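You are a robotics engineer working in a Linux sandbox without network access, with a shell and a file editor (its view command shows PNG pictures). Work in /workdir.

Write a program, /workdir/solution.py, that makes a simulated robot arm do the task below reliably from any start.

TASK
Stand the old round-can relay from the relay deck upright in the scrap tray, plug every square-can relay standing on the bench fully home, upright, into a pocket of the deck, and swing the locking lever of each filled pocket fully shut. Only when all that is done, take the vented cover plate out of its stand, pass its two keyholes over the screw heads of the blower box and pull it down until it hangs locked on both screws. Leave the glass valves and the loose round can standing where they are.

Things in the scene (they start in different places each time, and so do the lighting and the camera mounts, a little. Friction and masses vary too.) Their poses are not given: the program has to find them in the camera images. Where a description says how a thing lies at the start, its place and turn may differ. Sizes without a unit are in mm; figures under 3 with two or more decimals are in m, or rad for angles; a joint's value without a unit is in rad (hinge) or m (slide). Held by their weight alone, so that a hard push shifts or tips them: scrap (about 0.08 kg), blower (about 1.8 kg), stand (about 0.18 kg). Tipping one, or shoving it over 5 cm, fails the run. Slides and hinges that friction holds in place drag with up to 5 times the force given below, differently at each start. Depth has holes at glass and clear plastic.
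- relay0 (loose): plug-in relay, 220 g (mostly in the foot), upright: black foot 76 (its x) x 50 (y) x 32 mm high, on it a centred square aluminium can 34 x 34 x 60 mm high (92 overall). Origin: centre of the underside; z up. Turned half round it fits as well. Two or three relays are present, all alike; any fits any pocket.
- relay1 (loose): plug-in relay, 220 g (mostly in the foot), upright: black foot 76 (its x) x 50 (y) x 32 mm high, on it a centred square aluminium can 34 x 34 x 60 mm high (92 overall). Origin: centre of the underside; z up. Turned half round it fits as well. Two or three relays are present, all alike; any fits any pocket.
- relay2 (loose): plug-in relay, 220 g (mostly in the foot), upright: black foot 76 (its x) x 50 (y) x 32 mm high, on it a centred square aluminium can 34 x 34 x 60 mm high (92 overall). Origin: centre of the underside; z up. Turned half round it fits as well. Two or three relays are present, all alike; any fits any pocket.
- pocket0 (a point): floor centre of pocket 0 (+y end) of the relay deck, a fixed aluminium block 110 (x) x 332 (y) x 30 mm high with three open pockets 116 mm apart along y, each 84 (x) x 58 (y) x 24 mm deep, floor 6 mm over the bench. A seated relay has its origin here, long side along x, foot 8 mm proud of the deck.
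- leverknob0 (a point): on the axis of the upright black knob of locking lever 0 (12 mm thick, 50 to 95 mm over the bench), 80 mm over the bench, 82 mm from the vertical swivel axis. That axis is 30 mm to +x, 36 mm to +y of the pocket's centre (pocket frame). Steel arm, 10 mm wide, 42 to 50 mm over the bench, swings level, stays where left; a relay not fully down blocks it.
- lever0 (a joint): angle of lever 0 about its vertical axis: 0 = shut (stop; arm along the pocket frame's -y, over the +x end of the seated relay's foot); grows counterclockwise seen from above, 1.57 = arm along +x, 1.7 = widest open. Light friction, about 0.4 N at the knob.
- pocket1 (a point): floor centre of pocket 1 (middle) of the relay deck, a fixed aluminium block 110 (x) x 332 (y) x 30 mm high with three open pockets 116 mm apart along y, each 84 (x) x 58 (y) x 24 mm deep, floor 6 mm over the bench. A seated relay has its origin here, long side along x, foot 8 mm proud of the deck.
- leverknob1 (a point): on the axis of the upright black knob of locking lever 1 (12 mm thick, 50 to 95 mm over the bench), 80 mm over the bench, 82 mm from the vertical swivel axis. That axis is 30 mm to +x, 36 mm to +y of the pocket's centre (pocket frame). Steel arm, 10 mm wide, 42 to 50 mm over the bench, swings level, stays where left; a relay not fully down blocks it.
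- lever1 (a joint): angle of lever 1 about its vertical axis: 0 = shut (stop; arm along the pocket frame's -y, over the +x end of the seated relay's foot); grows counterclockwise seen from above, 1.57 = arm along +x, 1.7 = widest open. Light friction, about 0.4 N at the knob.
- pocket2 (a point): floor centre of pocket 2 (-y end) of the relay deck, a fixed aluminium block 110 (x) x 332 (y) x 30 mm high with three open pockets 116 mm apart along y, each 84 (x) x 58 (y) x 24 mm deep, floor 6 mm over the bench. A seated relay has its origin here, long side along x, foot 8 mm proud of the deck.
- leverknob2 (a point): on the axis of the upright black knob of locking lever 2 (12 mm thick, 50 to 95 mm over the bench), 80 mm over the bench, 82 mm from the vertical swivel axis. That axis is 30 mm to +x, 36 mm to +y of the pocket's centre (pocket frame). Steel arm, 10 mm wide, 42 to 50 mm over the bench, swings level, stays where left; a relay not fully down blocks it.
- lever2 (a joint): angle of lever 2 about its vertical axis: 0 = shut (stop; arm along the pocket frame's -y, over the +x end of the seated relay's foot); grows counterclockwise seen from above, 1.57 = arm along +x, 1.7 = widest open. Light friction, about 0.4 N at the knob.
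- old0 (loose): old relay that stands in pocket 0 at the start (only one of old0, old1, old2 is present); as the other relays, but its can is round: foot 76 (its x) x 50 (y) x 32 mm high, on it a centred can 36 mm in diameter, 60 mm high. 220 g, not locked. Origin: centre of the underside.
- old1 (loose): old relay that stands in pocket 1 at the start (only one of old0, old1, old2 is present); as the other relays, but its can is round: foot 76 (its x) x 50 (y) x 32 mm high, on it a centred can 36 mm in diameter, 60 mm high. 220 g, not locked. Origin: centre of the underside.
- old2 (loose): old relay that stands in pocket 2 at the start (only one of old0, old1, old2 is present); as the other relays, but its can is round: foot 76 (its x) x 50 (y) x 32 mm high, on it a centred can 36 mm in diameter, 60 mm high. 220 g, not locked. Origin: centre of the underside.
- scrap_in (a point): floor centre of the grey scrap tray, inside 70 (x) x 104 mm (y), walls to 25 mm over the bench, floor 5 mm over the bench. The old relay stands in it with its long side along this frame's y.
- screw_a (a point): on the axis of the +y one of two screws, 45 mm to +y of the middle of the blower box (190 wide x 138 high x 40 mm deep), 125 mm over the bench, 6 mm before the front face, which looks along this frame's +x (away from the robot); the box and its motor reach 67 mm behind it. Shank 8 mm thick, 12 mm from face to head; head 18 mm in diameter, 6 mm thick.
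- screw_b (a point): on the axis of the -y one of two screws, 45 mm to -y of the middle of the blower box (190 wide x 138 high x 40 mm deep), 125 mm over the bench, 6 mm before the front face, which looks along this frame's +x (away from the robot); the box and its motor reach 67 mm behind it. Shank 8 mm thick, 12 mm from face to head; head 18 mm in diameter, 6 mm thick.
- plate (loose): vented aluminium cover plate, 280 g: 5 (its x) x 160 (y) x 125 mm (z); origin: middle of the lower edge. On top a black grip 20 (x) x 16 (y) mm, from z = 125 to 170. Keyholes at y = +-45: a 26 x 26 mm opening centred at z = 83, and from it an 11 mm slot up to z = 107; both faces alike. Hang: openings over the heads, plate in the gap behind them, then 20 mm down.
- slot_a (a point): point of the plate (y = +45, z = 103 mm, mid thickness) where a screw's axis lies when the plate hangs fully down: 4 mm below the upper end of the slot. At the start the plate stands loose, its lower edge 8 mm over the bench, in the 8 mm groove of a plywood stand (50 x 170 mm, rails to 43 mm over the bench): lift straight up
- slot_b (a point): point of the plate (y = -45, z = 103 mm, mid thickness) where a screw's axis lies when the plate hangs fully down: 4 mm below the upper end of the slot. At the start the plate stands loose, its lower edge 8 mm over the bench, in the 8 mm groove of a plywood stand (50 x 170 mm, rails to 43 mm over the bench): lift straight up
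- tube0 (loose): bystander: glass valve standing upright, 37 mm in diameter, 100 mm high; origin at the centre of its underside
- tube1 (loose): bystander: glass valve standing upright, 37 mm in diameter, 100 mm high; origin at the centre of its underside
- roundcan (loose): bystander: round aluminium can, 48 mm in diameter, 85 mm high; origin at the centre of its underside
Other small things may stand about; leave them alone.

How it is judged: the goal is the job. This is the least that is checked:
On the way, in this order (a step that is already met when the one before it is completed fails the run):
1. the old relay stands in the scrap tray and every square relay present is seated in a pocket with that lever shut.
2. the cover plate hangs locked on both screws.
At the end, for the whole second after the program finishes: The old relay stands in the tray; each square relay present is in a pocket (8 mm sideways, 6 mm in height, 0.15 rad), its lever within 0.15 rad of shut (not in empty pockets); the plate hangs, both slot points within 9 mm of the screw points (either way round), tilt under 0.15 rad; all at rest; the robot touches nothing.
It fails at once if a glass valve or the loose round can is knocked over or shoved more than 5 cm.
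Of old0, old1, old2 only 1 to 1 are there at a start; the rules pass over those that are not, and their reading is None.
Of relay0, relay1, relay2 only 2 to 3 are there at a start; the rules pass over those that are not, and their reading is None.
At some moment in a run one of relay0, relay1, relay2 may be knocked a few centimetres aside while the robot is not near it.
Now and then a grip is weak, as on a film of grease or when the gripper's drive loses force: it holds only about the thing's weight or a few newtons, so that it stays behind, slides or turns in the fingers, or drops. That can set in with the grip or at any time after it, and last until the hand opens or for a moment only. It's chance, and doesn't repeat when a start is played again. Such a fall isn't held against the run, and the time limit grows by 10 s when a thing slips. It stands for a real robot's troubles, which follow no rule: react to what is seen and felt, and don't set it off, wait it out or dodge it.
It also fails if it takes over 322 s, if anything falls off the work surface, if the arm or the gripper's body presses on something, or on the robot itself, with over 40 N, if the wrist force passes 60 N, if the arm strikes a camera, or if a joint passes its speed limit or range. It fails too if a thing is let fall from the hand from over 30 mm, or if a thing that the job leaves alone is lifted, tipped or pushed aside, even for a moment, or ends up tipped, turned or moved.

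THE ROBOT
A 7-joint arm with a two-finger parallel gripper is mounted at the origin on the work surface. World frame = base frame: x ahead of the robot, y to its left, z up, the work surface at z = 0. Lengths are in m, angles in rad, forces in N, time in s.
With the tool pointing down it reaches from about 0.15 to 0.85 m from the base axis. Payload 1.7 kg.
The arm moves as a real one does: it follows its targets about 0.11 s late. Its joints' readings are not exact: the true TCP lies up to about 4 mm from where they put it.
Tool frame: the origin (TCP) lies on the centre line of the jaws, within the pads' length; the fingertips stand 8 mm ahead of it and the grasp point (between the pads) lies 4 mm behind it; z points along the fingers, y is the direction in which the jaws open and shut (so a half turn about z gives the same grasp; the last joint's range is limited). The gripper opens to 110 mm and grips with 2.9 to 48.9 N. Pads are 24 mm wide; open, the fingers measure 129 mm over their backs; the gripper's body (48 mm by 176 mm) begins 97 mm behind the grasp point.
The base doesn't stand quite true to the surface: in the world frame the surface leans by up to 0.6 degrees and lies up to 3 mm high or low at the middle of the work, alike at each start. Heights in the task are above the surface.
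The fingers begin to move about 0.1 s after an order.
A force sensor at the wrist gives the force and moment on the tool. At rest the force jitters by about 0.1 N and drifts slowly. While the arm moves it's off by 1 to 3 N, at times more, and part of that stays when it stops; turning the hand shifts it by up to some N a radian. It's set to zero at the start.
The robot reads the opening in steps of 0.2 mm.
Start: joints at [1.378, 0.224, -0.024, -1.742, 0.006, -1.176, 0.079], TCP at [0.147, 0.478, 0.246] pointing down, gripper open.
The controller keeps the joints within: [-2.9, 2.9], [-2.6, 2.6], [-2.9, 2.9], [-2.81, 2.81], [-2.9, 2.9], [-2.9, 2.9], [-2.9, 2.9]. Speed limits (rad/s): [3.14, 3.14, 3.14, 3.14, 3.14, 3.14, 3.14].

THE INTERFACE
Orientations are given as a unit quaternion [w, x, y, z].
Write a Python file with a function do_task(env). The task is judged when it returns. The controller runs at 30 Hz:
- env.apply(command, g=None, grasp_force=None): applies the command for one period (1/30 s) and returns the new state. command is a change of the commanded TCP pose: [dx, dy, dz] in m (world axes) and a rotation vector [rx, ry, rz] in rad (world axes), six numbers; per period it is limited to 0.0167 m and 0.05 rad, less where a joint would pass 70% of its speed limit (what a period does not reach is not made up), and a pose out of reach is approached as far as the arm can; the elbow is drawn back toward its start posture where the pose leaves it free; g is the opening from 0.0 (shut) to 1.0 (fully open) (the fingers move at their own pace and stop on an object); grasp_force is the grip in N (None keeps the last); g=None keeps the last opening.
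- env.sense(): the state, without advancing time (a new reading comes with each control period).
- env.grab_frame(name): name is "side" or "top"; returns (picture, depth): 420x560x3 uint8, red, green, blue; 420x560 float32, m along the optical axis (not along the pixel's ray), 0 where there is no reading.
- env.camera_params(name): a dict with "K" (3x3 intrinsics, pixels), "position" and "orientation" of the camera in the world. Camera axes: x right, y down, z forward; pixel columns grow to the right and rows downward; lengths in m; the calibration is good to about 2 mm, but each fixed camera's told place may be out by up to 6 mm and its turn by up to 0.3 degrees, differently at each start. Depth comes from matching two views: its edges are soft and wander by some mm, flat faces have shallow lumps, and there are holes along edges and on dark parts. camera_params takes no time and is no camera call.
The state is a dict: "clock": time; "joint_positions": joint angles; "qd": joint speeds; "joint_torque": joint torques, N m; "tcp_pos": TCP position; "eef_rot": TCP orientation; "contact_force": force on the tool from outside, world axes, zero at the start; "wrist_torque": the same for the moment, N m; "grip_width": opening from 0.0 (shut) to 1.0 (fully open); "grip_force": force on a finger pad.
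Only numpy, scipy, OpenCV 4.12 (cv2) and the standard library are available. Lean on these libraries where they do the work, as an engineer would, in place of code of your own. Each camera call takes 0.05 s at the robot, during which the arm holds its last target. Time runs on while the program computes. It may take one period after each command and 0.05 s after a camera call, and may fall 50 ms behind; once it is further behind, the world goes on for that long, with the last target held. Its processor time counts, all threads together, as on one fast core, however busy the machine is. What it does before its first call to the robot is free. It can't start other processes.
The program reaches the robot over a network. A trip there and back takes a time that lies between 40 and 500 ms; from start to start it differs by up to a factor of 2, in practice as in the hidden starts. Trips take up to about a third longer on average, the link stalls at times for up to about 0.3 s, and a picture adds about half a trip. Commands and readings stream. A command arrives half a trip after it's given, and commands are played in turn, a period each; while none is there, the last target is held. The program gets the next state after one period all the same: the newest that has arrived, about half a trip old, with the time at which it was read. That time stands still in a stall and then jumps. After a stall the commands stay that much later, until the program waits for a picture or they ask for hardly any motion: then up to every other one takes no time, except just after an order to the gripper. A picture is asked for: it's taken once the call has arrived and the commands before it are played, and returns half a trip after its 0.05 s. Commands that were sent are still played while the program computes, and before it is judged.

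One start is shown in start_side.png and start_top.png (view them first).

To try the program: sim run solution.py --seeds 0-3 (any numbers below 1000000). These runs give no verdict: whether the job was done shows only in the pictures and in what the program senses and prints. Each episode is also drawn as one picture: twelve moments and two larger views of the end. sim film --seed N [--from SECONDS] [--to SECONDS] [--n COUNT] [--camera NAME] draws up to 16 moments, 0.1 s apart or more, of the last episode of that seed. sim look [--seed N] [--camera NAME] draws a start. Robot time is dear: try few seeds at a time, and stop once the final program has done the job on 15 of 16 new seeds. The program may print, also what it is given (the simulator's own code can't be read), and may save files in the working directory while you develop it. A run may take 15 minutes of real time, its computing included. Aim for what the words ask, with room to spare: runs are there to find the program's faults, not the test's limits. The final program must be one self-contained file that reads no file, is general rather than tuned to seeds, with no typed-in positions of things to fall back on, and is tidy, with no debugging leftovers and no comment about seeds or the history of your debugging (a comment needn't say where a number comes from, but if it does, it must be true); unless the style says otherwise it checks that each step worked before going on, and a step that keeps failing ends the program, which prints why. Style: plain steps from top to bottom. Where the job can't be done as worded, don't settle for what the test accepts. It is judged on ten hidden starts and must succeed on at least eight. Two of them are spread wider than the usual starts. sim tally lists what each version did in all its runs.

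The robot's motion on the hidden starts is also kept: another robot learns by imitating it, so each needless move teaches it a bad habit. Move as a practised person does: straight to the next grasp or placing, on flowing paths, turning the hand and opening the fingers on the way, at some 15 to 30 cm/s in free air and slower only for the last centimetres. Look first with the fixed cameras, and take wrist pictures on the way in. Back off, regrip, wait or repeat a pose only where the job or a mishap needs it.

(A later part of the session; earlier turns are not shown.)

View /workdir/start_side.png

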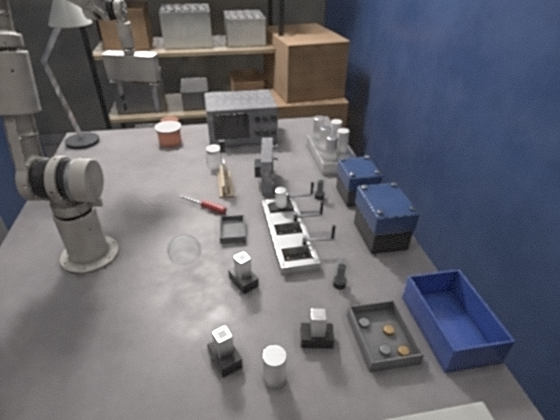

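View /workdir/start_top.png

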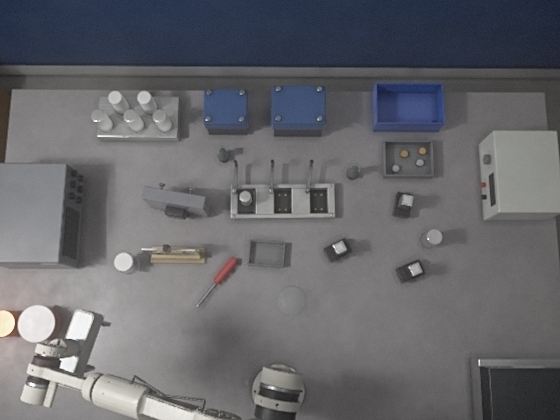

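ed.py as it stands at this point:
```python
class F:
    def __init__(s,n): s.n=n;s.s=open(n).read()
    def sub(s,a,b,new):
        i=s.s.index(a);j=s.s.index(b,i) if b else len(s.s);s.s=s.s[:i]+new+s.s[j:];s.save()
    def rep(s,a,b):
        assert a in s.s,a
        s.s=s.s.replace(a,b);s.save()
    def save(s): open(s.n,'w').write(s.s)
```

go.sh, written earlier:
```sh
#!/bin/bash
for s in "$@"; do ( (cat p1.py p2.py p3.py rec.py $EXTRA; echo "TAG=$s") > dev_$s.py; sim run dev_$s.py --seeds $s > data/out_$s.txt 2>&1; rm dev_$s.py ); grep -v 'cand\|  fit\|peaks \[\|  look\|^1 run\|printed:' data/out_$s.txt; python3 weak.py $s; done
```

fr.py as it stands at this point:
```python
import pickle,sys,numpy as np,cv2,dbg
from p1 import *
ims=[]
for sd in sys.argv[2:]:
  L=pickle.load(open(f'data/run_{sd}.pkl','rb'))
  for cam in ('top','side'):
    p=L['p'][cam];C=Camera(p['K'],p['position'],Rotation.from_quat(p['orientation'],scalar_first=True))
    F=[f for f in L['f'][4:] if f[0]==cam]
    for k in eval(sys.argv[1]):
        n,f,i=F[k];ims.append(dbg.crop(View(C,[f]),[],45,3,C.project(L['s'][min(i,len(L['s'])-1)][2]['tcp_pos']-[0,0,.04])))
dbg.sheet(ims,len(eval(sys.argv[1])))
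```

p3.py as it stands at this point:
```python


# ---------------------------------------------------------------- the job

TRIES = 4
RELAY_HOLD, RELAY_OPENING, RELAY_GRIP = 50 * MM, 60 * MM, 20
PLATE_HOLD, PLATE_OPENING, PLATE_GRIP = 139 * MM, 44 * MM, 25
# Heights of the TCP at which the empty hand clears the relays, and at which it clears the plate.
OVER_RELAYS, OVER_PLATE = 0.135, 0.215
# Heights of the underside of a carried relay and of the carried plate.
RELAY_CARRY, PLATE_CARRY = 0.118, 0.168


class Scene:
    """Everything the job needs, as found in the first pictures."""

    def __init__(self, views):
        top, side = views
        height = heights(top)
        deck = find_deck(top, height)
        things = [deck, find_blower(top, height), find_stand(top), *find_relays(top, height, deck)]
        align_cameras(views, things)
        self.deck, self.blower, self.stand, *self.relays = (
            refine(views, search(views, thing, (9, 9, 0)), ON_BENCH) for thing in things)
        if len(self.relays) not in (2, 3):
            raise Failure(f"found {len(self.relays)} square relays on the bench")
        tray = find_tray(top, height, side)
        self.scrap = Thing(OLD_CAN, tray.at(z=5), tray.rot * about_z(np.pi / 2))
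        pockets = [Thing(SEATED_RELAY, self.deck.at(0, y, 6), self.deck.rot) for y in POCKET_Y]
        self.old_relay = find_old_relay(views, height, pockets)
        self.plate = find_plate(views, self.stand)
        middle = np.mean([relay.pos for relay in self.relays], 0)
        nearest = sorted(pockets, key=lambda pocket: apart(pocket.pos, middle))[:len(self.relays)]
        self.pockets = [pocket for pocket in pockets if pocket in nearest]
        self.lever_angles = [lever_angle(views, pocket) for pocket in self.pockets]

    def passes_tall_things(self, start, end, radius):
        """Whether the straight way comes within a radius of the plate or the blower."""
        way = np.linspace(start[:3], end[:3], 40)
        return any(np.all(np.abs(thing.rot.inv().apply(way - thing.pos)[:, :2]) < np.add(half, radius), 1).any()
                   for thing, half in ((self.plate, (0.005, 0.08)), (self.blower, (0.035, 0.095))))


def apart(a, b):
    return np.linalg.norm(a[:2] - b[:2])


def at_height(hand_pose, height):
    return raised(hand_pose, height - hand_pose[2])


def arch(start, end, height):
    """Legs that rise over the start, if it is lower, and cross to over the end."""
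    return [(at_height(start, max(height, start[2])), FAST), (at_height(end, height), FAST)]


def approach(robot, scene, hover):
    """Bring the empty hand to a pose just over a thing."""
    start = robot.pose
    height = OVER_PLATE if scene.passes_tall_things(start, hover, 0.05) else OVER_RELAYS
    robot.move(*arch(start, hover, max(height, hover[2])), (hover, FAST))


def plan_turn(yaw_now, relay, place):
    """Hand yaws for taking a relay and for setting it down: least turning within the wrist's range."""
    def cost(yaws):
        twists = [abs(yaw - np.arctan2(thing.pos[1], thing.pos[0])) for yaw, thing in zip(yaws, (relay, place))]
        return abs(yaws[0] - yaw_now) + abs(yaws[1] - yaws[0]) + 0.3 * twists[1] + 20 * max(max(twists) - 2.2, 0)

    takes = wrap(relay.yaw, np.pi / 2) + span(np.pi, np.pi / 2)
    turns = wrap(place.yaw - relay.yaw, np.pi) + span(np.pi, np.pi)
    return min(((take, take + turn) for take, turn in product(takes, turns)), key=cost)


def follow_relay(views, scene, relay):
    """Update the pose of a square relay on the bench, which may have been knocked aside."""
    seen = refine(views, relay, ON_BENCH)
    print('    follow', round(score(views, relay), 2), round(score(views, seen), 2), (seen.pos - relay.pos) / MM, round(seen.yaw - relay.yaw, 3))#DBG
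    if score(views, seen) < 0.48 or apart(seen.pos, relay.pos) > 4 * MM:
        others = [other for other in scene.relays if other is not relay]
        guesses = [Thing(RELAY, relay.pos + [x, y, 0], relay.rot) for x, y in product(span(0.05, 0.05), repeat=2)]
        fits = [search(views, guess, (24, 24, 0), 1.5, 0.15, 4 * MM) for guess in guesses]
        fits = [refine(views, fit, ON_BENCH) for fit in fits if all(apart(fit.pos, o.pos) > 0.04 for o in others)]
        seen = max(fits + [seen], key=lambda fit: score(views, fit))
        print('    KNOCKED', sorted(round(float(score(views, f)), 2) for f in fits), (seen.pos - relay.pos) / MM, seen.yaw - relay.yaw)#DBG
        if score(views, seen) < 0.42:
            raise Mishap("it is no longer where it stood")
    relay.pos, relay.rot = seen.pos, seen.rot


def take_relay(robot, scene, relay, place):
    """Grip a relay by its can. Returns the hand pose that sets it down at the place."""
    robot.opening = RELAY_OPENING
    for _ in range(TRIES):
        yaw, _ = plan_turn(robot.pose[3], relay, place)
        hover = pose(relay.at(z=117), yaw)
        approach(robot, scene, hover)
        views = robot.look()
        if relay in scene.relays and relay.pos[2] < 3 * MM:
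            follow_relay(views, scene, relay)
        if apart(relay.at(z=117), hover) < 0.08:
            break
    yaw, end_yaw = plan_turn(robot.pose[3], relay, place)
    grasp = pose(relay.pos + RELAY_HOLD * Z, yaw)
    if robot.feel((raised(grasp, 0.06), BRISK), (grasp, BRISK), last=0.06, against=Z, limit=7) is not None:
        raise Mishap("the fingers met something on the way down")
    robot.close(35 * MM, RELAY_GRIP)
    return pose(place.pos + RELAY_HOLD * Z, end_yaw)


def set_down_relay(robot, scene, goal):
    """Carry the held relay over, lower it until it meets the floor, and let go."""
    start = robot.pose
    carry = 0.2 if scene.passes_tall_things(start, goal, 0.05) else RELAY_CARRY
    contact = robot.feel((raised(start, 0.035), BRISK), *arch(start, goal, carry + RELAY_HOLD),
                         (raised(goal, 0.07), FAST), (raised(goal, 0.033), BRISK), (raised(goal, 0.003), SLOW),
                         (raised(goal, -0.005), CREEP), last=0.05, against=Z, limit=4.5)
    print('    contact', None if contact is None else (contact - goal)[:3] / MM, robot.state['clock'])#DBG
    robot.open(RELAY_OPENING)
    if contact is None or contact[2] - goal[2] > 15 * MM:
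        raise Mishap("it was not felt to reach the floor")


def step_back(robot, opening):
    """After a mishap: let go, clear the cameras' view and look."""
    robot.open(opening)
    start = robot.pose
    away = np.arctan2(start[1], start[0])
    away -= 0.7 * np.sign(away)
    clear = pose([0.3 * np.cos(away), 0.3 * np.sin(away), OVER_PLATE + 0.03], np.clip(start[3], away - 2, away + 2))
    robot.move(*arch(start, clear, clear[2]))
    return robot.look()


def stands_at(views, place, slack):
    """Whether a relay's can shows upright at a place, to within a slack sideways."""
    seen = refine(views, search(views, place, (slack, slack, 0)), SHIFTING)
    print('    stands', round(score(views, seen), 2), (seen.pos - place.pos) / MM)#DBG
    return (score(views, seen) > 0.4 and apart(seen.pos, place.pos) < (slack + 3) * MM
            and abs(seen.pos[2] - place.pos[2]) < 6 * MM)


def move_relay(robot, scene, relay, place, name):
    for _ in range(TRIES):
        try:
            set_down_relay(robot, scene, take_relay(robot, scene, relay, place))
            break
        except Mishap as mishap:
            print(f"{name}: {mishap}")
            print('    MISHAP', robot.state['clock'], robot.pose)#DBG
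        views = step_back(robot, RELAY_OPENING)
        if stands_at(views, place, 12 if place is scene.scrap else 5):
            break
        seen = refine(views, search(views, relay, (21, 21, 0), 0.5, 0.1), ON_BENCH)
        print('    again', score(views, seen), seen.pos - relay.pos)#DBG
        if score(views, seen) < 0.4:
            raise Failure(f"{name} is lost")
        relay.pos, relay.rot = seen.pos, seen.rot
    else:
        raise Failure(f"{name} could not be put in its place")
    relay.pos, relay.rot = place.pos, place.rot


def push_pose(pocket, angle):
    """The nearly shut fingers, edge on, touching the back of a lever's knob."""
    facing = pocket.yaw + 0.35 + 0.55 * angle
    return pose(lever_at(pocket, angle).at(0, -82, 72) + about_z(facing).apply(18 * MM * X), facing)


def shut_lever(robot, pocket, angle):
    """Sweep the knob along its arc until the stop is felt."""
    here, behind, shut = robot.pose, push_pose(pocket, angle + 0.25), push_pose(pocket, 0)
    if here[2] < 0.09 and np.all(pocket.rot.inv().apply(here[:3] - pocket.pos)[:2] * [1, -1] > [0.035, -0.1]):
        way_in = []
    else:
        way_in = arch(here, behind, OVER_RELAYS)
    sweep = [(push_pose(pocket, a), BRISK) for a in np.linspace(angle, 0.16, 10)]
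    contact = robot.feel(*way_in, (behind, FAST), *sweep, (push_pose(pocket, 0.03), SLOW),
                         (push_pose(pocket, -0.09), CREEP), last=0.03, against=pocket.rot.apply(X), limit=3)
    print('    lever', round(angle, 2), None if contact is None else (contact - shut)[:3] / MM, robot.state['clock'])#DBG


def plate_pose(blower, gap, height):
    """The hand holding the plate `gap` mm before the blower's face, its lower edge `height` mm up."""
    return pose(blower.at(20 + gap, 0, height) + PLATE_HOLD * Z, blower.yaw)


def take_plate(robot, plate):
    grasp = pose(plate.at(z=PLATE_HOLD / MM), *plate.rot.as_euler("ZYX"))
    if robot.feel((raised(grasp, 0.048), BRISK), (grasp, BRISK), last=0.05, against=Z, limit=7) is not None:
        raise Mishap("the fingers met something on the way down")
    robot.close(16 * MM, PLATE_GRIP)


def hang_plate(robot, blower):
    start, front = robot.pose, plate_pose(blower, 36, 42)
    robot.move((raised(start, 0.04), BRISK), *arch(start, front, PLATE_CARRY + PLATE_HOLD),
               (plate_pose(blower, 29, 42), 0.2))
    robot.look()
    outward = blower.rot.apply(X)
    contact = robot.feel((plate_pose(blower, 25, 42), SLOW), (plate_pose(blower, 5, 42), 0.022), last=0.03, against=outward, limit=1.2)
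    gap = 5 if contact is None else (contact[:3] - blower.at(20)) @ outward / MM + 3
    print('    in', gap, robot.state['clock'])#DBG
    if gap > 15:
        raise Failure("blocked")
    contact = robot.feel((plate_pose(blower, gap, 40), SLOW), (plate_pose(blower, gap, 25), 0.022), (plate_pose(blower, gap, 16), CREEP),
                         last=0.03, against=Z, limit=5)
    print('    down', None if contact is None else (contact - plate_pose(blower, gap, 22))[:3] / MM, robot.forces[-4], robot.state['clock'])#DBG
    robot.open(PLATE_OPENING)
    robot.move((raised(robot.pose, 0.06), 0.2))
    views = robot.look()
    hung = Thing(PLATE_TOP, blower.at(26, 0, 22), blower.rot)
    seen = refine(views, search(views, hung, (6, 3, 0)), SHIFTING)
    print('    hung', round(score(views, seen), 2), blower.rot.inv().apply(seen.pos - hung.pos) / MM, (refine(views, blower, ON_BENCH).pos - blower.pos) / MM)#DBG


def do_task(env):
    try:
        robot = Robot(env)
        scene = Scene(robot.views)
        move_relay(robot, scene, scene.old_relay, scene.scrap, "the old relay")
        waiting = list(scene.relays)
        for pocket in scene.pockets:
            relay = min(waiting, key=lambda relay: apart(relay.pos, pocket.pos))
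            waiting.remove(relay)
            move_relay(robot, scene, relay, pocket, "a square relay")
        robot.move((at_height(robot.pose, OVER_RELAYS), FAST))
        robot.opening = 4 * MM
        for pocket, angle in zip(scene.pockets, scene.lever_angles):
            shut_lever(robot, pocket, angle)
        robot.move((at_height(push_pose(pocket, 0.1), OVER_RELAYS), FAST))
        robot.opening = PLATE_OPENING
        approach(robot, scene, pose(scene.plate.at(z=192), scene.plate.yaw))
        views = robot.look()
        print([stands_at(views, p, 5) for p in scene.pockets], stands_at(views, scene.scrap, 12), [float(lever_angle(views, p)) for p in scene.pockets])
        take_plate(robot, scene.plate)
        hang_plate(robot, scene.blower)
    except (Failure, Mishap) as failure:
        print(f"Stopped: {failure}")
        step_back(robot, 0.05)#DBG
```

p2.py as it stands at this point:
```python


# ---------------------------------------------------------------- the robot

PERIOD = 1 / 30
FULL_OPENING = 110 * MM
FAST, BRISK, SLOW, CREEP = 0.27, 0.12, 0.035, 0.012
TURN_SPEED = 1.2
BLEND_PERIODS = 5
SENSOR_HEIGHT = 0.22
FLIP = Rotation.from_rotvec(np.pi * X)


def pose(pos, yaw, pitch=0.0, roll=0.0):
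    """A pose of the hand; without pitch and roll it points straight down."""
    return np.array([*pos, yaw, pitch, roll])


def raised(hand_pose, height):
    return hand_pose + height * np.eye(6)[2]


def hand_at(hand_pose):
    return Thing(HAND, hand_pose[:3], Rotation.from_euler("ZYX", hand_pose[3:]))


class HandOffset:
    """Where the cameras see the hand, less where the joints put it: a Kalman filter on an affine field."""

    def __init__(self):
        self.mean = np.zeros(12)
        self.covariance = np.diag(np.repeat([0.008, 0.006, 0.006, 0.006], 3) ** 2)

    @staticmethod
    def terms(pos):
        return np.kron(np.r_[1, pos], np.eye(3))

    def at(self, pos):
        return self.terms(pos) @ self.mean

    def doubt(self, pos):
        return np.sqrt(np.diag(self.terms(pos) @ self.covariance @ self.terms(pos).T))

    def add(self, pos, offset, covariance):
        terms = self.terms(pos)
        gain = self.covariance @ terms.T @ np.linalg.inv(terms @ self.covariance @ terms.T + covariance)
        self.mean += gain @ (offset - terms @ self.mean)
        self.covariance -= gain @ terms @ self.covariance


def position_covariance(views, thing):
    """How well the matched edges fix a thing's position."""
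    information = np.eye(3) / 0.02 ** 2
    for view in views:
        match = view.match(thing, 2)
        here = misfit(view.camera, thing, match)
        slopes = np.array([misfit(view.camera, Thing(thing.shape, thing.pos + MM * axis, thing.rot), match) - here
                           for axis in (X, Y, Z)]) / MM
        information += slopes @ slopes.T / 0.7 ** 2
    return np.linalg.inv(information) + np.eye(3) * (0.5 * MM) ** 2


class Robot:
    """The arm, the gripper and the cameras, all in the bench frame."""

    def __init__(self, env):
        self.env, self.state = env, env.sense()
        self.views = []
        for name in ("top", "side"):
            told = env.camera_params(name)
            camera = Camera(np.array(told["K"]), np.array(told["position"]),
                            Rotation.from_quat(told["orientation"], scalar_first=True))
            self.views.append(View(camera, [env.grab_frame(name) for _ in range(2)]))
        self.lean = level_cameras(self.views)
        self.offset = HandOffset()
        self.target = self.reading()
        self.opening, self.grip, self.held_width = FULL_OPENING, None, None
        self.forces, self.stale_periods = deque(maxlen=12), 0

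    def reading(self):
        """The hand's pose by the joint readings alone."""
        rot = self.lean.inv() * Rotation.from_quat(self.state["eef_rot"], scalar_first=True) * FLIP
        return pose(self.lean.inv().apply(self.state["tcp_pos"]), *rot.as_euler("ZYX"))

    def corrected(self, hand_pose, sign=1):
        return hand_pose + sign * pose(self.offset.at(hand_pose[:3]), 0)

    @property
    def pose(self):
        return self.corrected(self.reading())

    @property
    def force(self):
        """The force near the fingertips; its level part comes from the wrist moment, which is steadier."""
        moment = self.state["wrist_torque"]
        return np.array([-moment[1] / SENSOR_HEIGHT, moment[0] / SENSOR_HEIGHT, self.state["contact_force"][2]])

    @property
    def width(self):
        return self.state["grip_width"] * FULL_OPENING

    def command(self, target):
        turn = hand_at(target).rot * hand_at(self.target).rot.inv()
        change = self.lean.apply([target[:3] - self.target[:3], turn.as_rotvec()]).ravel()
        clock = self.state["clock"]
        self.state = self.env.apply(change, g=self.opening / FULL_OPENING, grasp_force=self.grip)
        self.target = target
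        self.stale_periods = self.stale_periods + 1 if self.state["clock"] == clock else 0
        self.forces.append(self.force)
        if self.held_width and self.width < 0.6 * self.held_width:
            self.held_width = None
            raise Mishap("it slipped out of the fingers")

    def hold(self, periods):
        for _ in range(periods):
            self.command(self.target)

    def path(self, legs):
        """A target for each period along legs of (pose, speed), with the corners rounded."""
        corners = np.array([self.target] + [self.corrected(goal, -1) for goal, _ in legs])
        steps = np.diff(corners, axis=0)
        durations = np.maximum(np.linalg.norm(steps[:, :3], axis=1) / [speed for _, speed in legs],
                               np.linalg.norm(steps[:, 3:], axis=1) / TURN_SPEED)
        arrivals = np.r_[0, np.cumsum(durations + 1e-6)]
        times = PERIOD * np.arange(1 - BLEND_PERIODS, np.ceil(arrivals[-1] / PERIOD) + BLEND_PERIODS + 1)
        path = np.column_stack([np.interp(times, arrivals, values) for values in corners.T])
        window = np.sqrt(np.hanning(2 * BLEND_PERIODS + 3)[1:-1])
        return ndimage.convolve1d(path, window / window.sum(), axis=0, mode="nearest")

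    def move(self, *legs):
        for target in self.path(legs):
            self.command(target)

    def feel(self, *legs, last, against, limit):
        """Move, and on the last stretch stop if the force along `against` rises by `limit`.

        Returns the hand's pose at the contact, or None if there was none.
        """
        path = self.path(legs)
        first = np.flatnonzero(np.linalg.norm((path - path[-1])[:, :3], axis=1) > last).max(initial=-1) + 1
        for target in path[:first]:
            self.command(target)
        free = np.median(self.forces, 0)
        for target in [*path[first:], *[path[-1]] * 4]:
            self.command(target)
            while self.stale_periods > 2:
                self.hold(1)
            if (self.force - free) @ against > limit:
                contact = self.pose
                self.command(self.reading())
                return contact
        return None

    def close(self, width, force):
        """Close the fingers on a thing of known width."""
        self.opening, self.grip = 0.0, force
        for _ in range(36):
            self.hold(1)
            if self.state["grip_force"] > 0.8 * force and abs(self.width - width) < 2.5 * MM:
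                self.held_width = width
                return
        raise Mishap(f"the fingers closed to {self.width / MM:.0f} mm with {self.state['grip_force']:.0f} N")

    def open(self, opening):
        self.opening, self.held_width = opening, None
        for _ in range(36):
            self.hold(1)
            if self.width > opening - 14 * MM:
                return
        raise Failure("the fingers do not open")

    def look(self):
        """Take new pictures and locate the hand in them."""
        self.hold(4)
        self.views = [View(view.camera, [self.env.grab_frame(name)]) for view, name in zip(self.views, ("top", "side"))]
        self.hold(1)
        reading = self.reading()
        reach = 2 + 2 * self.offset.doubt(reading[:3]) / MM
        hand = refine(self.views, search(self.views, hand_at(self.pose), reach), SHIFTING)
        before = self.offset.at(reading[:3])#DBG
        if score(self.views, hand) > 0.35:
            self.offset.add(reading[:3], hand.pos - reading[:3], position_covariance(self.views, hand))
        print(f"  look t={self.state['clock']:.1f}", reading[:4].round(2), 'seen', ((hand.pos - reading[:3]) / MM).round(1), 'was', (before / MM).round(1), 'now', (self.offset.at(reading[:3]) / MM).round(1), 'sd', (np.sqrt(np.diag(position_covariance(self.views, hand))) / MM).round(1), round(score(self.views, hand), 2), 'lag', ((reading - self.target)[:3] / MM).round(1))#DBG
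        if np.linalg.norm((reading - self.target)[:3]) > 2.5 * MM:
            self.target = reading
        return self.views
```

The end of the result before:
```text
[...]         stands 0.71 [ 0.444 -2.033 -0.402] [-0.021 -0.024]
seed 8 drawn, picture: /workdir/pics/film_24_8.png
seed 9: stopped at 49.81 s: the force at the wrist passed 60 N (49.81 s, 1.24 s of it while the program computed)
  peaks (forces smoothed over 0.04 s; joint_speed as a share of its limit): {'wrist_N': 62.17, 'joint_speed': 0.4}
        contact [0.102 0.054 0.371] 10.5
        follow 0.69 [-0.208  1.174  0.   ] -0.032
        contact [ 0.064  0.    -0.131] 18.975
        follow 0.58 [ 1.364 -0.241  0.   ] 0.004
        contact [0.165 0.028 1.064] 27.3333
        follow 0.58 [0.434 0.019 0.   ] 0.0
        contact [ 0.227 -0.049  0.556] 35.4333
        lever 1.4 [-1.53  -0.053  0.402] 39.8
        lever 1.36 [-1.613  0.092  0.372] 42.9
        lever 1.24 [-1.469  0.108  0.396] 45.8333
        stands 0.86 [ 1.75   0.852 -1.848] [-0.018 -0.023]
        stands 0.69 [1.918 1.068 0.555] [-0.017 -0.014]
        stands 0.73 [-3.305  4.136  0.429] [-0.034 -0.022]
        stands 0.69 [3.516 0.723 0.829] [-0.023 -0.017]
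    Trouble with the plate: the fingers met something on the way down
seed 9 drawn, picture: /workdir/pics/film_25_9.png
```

```bash
cd /workdir; export OMP_NUM_THREADS=1; cat > rub.py <<'E'
import pickle,numpy as np,sys
np.set_printoptions(suppress=True,precision=1,linewidth=220)
for sd in sys.argv[1:]:
    L=pickle.load(open(f'data/run_{sd}.pkl','rb'))['s'];o=[]
    for i in range(1,len(L)):
        if L[i-1][1]==0 and L[i][1]>.5:
            T=np.array([x[2]['wrist_torque'] for x in L[i-45:i-3]]);z=np.array([x[2]['tcp_pos'][2] for x in L[i-45:i-3]])-L[i][2]['tcp_pos'][2]
            T-=np.median([x[2]['wrist_torque'] for x in L[i+9:i+13]],0);k=np.argmax(np.hypot(T[:,0],T[:,1]));o.append(f'({-T[k,1]*4:.1f},{T[k,0]*4:.1f})N@{z[k]*1e3:.0f}')
    print(sd,*o)
E
python3 rub.py 0 1 2 3 4 5 6 7 8 9
cat > t8.py <<'E'
exec(open('p1.py').read()+open('p2.py').read()+open('p3.py').read())
import pickle,dbg,sys,io,contextlib
np.set_printoptions(suppress=True,precision=1,linewidth=220)
def load(sd):
    L=pickle.load(open(f'data/run_{sd}.pkl','rb'));fr=iter(L['f'])
    class E:
        def sense(s):return L['s'][0][2]
        def camera_params(s,n):return L['p'][n]
        def grab_frame(s,n):return next(fr)[1]
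    with contextlib.redirect_stdout(io.StringIO()): r=Robot(E());sc=Scene(r.views)
    looks=[]
    for a,b in zip(L['f'][4::2],L['f'][5::2]):
        r.state=L['s'][min(b[2],len(L['s'])-1)][2];looks.append(([View(v.camera,[f[1]]) for v,f in zip(r.views,(a,b))],r.reading(),r.width))
    return r,sc,looks
if __name__=='__main__':
  ims=[]
  for sd in (2,8,9):
    r,sc,looks=load(sd)
    ims+=[dbg.crop(v,[Thing(RELAY,p.pos,p.rot)],22,6) for v in looks[-1][0] for p in ([sc.scrap]+sc.pockets)[-3:]]
  dbg.sheet(ims,6)
E
python3 t8.py
python3 - <<'E'
from ed import F
f=F('p3.py')
f.rep("        off_knob = push","        robot.next_opening = PLATE_OPENING\n        off_knob = push")
f.rep("def reach_for(robot, grasp, depth):\n","def reach_for(robot, grasp, depth):\n    \"\"\"Slide the open fingers over a thing, slowly if it is not upright.\"\"\"\n    speed = BRISK if hand_at(grasp).tilt < 0.02 else SLOW\n")
f.rep("BRISK), (grasp, BRISK)","BRISK), (grasp, speed)")
F('p2.py').rep("SENSOR_HEIGHT = 0.22","SENSOR_HEIGHT = 0.2")
E
```

View /workdir/o.png

```text
0 (0.1,-0.0)N@40 (-0.1,0.1)N@67 (-0.1,0.0)N@68
1 (-0.1,0.0)N@31 (-0.3,-0.1)N@36 (0.1,0.0)N@18 (0.2,-0.0)N@54
2 (-0.2,-0.1)N@87 (0.1,-0.0)N@12 (-0.1,0.2)N@81
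3 (-0.1,-0.1)N@13 (0.1,-0.0)N@52 (0.1,-0.1)N@57
4 (-0.2,0.0)N@82 (0.1,0.1)N@74 (0.1,0.3)N@79 (-0.0,-0.1)N@34
5 (-0.1,-0.3)N@85 (0.0,0.1)N@24 (-0.4,-0.0)N@-70 (-0.0,0.2)N@78
6 (0.7,0.1)N@-73 (-0.2,-0.0)N@41 (-0.1,-0.0)N@57 (-0.0,0.2)N@76 (-0.1,1.6)N@-77 (0.0,0.1)N@34
7 (-0.1,0.5)N@90 (0.0,0.1)N@70 (-0.1,0.4)N@90 (-0.6,-0.2)N@73
8 (-0.5,0.1)N@1 (-0.1,-0.1)N@25 (0.0,-0.1)N@49
9 (0.1,0.0)N@45 (-0.0,-0.1)N@51 (0.1,0.2)N@77 (0.0,-0.1)N@49
```

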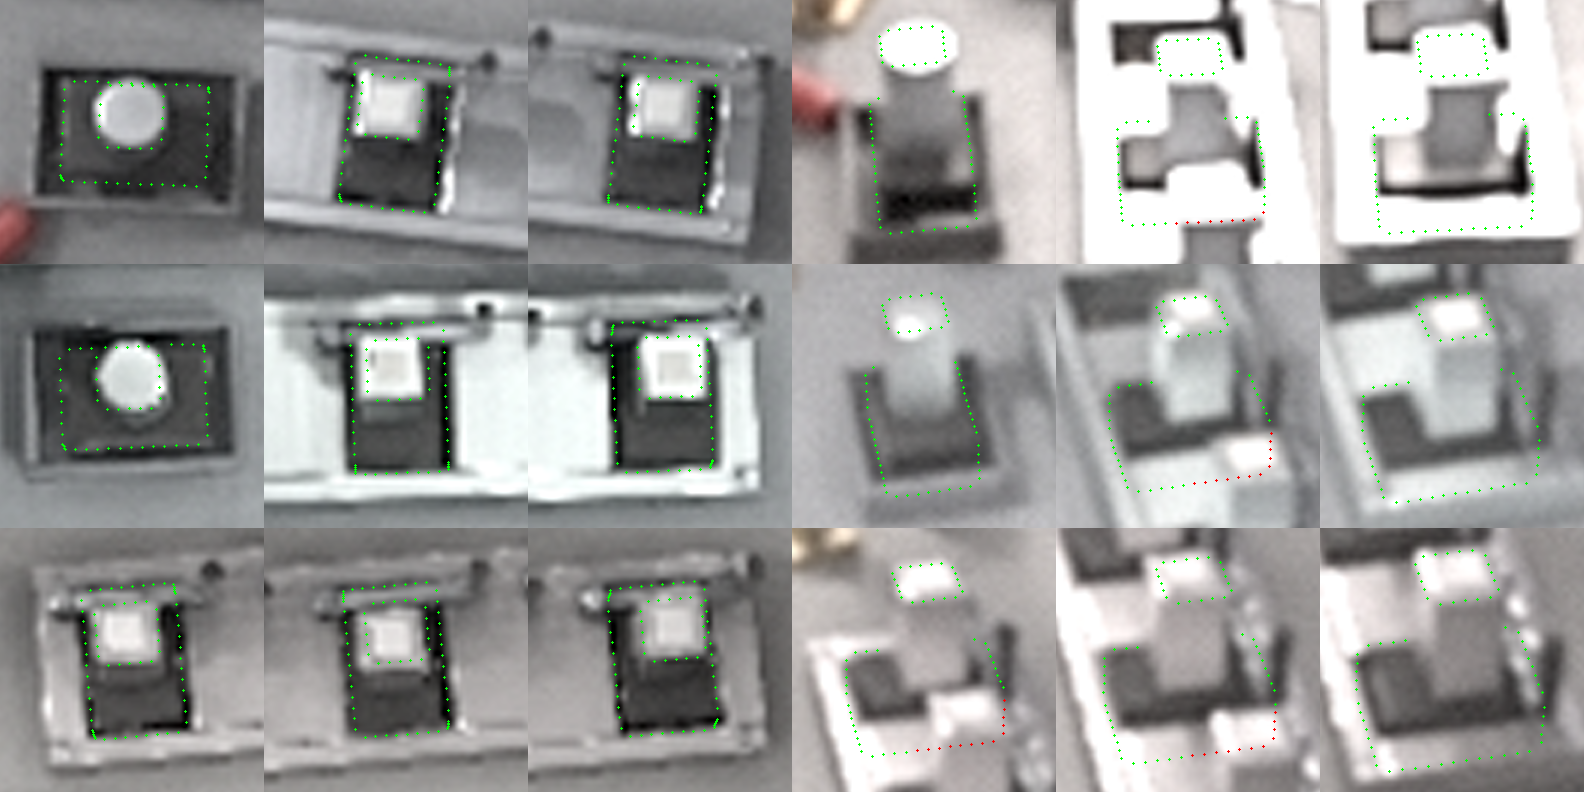

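```bash
cd /workdir; export OMP_NUM_THREADS=1; sed -i 's/\[slack + 2, slack + 2, 7\]/[slack + 4, slack + 4, 11]/' p1.py
cat > drop.py <<'E'
_m={'n':0,'t':None,'g':1}
def MISHAP(s,g,f):
    if g==0 and _m['g']>0: _m['n']+=1;_m['t']=s['clock']
    _m['g']=g
    at=np.random.default_rng(TAG*100+_m['n']).uniform(1.2,2.6)
    if g==0 and _m['n'] in ((1,3,6) if TAG%2 else (2,4)) and at<s['clock']-_m['t']<at+.3: return .36,f
    return g,f
E
EXTRA=drop.py ./go.sh 8 9 10
```

```text
seed 8: ran (69.38 s, 1.33 s of it while the program computed)
  peaks (forces smoothed over 0.04 s; joint_speed as a share of its limit): {'wrist_N': 39.37, 'joint_speed': 0.42}
        contact [0.115 0.059 0.592] 11.2833
        follow 0.61 [0.397 1.054 0.   ] 0.018
        contact [ 0.956  0.109 25.342] 17.875
        catch [3.704 3.491 0.   ] [-7.911  1.262 35.915  0.449  1.853 -0.008]
        contact [-0.004  0.641 24.393] 19.3417
        catch [ 2.343 -6.082  0.   ] [-9.728  5.118 41.512  1.034  2.318 -0.033]
        contact [ 1.04   0.423 22.608] 20.8083
        catch [-1.342 -1.821  0.   ] [-8.577  2.704 42.559  0.595  2.196 -0.037]
        contact [-0.77   0.109 20.221] 22.275
        catch [-1.235 -1.468  0.   ] [-14.753   1.475  42.875   0.302   3.737   0.081]
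    Trouble with a square relay: it was not felt to reach the floor
        MISHAP 23.4417 [ 0.6    0.037  0.082 -1.503 -0.001 -0.001]
        again 0.09 [10.889  4.436  0.   ]
        stands 0.68 [-1.627  0.966 -0.205] [-0.256 -0.023]
        follow 0.57 [-0.01   0.319  0.   ] -0.008
        contact [ 0.144 -0.007 -0.434] 32.6917
        lever 1.32 [0.674 0.148 0.628] 37.8917
        lever 1.36 [ 0.287 -0.115  0.489] 40.7917
        stands 0.8 [-3.324 -2.397 -1.669] [-0.02  -0.023]
        stands 0.79 [-1.759  4.431  0.315] [-0.018 -0.024]
        stands 0.74 [ 0.414 -1.365  0.084] [-0.02  -0.025]
    Trouble with the plate: it slipped out of the fingers
        hung 0.32 [-4.269 -2.    14.783] [-0.77   1.513  0.   ]
        plate again 0.42 0.0 [-0.001 -0.015  0.008]
    Trouble with the plate: the fingers closed to 0 mm with 0 N
        hung 0.31 [-4.393 -2.     3.445] [0.407 0.802 0.   ]
        plate again 0.51 0.03999999999999506 [ 0.    -0.003  0.008]
    Trouble with the plate: the fingers closed to 0 mm with 0 N
        hung 0.34 [-4.238 -2.     4.063] [0.348 0.301 0.   ]
        plate again 0.45 0.07999999999999793 [ 0.002 -0.007  0.008]
    Trouble with the plate: the fingers closed to 0 mm with 0 N
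        hung 0.32 [-4.543  0.     2.458] [0.365 0.328 0.   ]
        plate again 0.4 0.0 [-0.002 -0.001  0.008]
        hung 0.34 [-5.018  0.     2.605] [-0.049 -0.531  0.   ]
    Stopped: the plate is neither on the screws nor in its stand
seed 8 drawn, picture: /workdir/pics/film_26_8.png
seed 9: stopped at 37.60 s: the arm or the gripper's body pressed on something with over 40 N (arm forearm on table_c0) (37.6 s, 2.77 s of it while the program computed)
  peaks (forces smoothed over 0.04 s; joint_speed as a share of its limit): {'wrist_N': 18.25, 'joint_speed': 0.71}
    Trouble with the old relay: it slipped out of the fingers
        MISHAP 8.85 [ 0.448  0.105  0.141 -0.029 -0.008  0.002]
        again 0.45 [1.219 2.255 0.   ]
        stands 0.37 [-8.697 -6.398 -2.602] [-0.241  0.113]
        stands 0.25 [-7.789 12.328  1.163] [0.02  0.141]
        FALLEN 224 0.47 [0.455 0.107 0.034] [0.185 0.909 0.373] [-0.895 -0.247  0.373]
        contact [-0.343  0.126 20.389] 23.55
        catch [64.206 -7.319  0.   ] [-1.525 -0.143  8.112 -0.06  -0.143  0.092]
        contact [-0.162  0.534 10.417] 25.1167
        follow 0.74 [-0.097  0.133  0.   ] -0.007
    Trouble with a square relay: it slipped out of the fingers
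        MISHAP 31.05 [ 0.48  -0.089  0.175 -0.465 -0.001 -0.001]
        again 0.27 [3.192 6.99  0.   ]
        stands 0.41 [ -7.561 -10.519   4.039] [0.059 0.151]
        stands 0.39 [10.874 -1.991 -3.939] [0.063 0.107]
        FALLEN 220 0.63 [ 0.437 -0.202  0.027] [-0.036  0.999 -0.024] [-0.642 -0.766 -0.024]
seed 9 drawn, picture: /workdir/pics/film_27_9.png
seed 10: stopped at 103.64 s: the program stopped with an error, or used up its computing time (103.64 s, 4.28 s of it while the program computed)
  peaks (forces smoothed over 0.04 s; joint_speed as a share of its limit): {'wrist_N': 21.97, 'joint_speed': 0.56}
    Traceback (most recent call last):
      File "/workdir/dev_10.py", line 1094, in do_task
        finally: pickle.dump(log,open('data/run_%s.pkl'%TAG,'wb'))
                 ~~~~~~~~~~~^^^^^^^^^^^^^^^^^^^^^^^^^^^^^^^^^^^^^^
    OSError: [Errno 27] File too large
        contact [0.06  0.049 1.57 ] 10.1833
        follow 0.51 [-0.274  1.002  0.   ] 0.003
    Trouble with a square relay: it slipped out of the fingers
        MISHAP 15.9333 [ 0.513 -0.005  0.175  1.033 -0.001 -0.   ]
        again 0.07 [-2.333  5.852  0.   ]
        stands 0.31 [-8.874 -1.671  1.14 ] [-0.441 -0.109]
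        stands 0.31 [ 2.306  5.495 -3.147] [0.059 0.144]
        FALLEN 234 0.57 [ 0.477 -0.085  0.013] [-0.366  0.01   0.931] [ 0.142 -0.338  0.931]
        contact [ 0.779  0.221 -3.031] 31.075
        follow 0.42 [ 1.087 -0.566  0.   ] -0.035
        KNOCKED [0.18, 0.19, 0.21, 0.24, 0.24, 0.25, 0.26, 0.42] [ 1.087 -0.566  0.   ] -0.03534906586647113
    Trouble with a square relay: it slipped out of the fingers
        MISHAP 37.5167 [ 0.586 -0.191  0.176 -0.468 -0.002  0.   ]
        again 0.21 [0.264 7.857 0.   ]
        stands 0.36 [-6.045 -1.902  6.226] [0.08  0.095]
        stands 0.37 [10.831  9.912 -1.04 ] [0.077 0.083]
        FALLEN 220 0.55 [ 0.558 -0.327  0.005] [0.18  0.185 0.966] [0.2   0.163 0.966]
    Trouble with a square relay: the fingers closed to 40 mm with 19 N
        MISHAP 49.0583 [ 0.568 -0.319  0.054 -0.131  0.18  -0.189]
        again 0.5 [-0.302 -4.971  0.903]
        stands 0.38 [9.899 9.827 3.938] [0.076 0.092]
        stands 0.37 [ 9.687  9.903 -0.297] [0.08  0.081]
        FALLEN 225 0.54 [ 0.557 -0.332  0.007] [0.181 0.187 0.966] [0.201 0.165 0.966]
        contact [-0.099 -3.8   47.249] 63.8083
        catch [41.087 41.519  0.   ] [-0.23   1.216  8.201  0.619 -0.303  0.026]
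        contact [ 0.012 -0.122 35.63 ] 65.375
        catch [21.347 40.513  0.   ] [-8.321 -1.189 25.723  0.702  1.456  0.321]
        contact [ 0.413 -0.317 34.957] 66.675
        catch [24.171 38.152  0.   ] [-7.892  0.646 25.684  1.093  1.282  0.351]
        contact [ 0.061 -0.64  26.636] 68.175
        catch [ -3.904 -26.426   0.   ] [-0.367  3.592 19.971  0.377  0.208 -0.069]
    Trouble with a square relay: it was not felt to reach the floor
        MISHAP 69.2083 [ 0.576 -0.001  0.089 -0.074 -0.002 -0.   ]
        again 0.13 [ 2.32  -2.884  0.071]
        stands 0.49 [4.968 4.73  5.27 ] [-0.205 -0.073]
        stands 0.54 [ 3.756 -6.558 -3.184] [-0.043 -0.037]
        follow 0.13 [3.916 1.727 0.   ] 0.094
        KNOCKED [0.11, 0.17, 0.18, 0.18, 0.21, 0.24, 0.28, 0.4, 0.45] [33.613 -6.226  0.   ] 0.1701849451344325
        contact [ 0.295 -0.053 -1.43 ] 81.175
        lever 1.36 [ 0.018 -0.191  0.59 ] 86.3417
        lever 1.24 [-0.53  -0.337  0.438] 88.975
        lever 1.36 [-1.042  0.264  0.333] 91.8417
        stands 0.69 [ 0.694 -1.132 -0.883] [-0.01  -0.026]
        stands 0.62 [ 0.234  0.864 -2.667] [-0.015 -0.019]
        stands 0.54 [ 6.014 -5.916 -4.254] [-0.04  -0.035]
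        stands 0.71 [0.252 0.266 0.643] [-0.015 -0.025]
        in 5 100.575
        down [  0.168   0.104 -21.255] 102.175
        hung 0.64 [-0.18   0.     3.898] [-0.276 -0.428  0.   ]
    Done: the old relay is in the tray, 3 relays are locked and the plate hangs.
seed 10 drawn, picture: /workdir/pics/film_28_10.png
Traceback (most recent call last):
  File "/workdir/weak.py", line 2, in <module>
    L=pickle.load(open(f'data/run_{sys.argv[1]}.pkl','rb'))['s']
      ~~~~~~~~~~~^^^^^^^^^^^^^^^^^^^^^^^^^^^^^^^^^^^^^^^^^^
_pickle.UnpicklingError: pickle data was truncated
```

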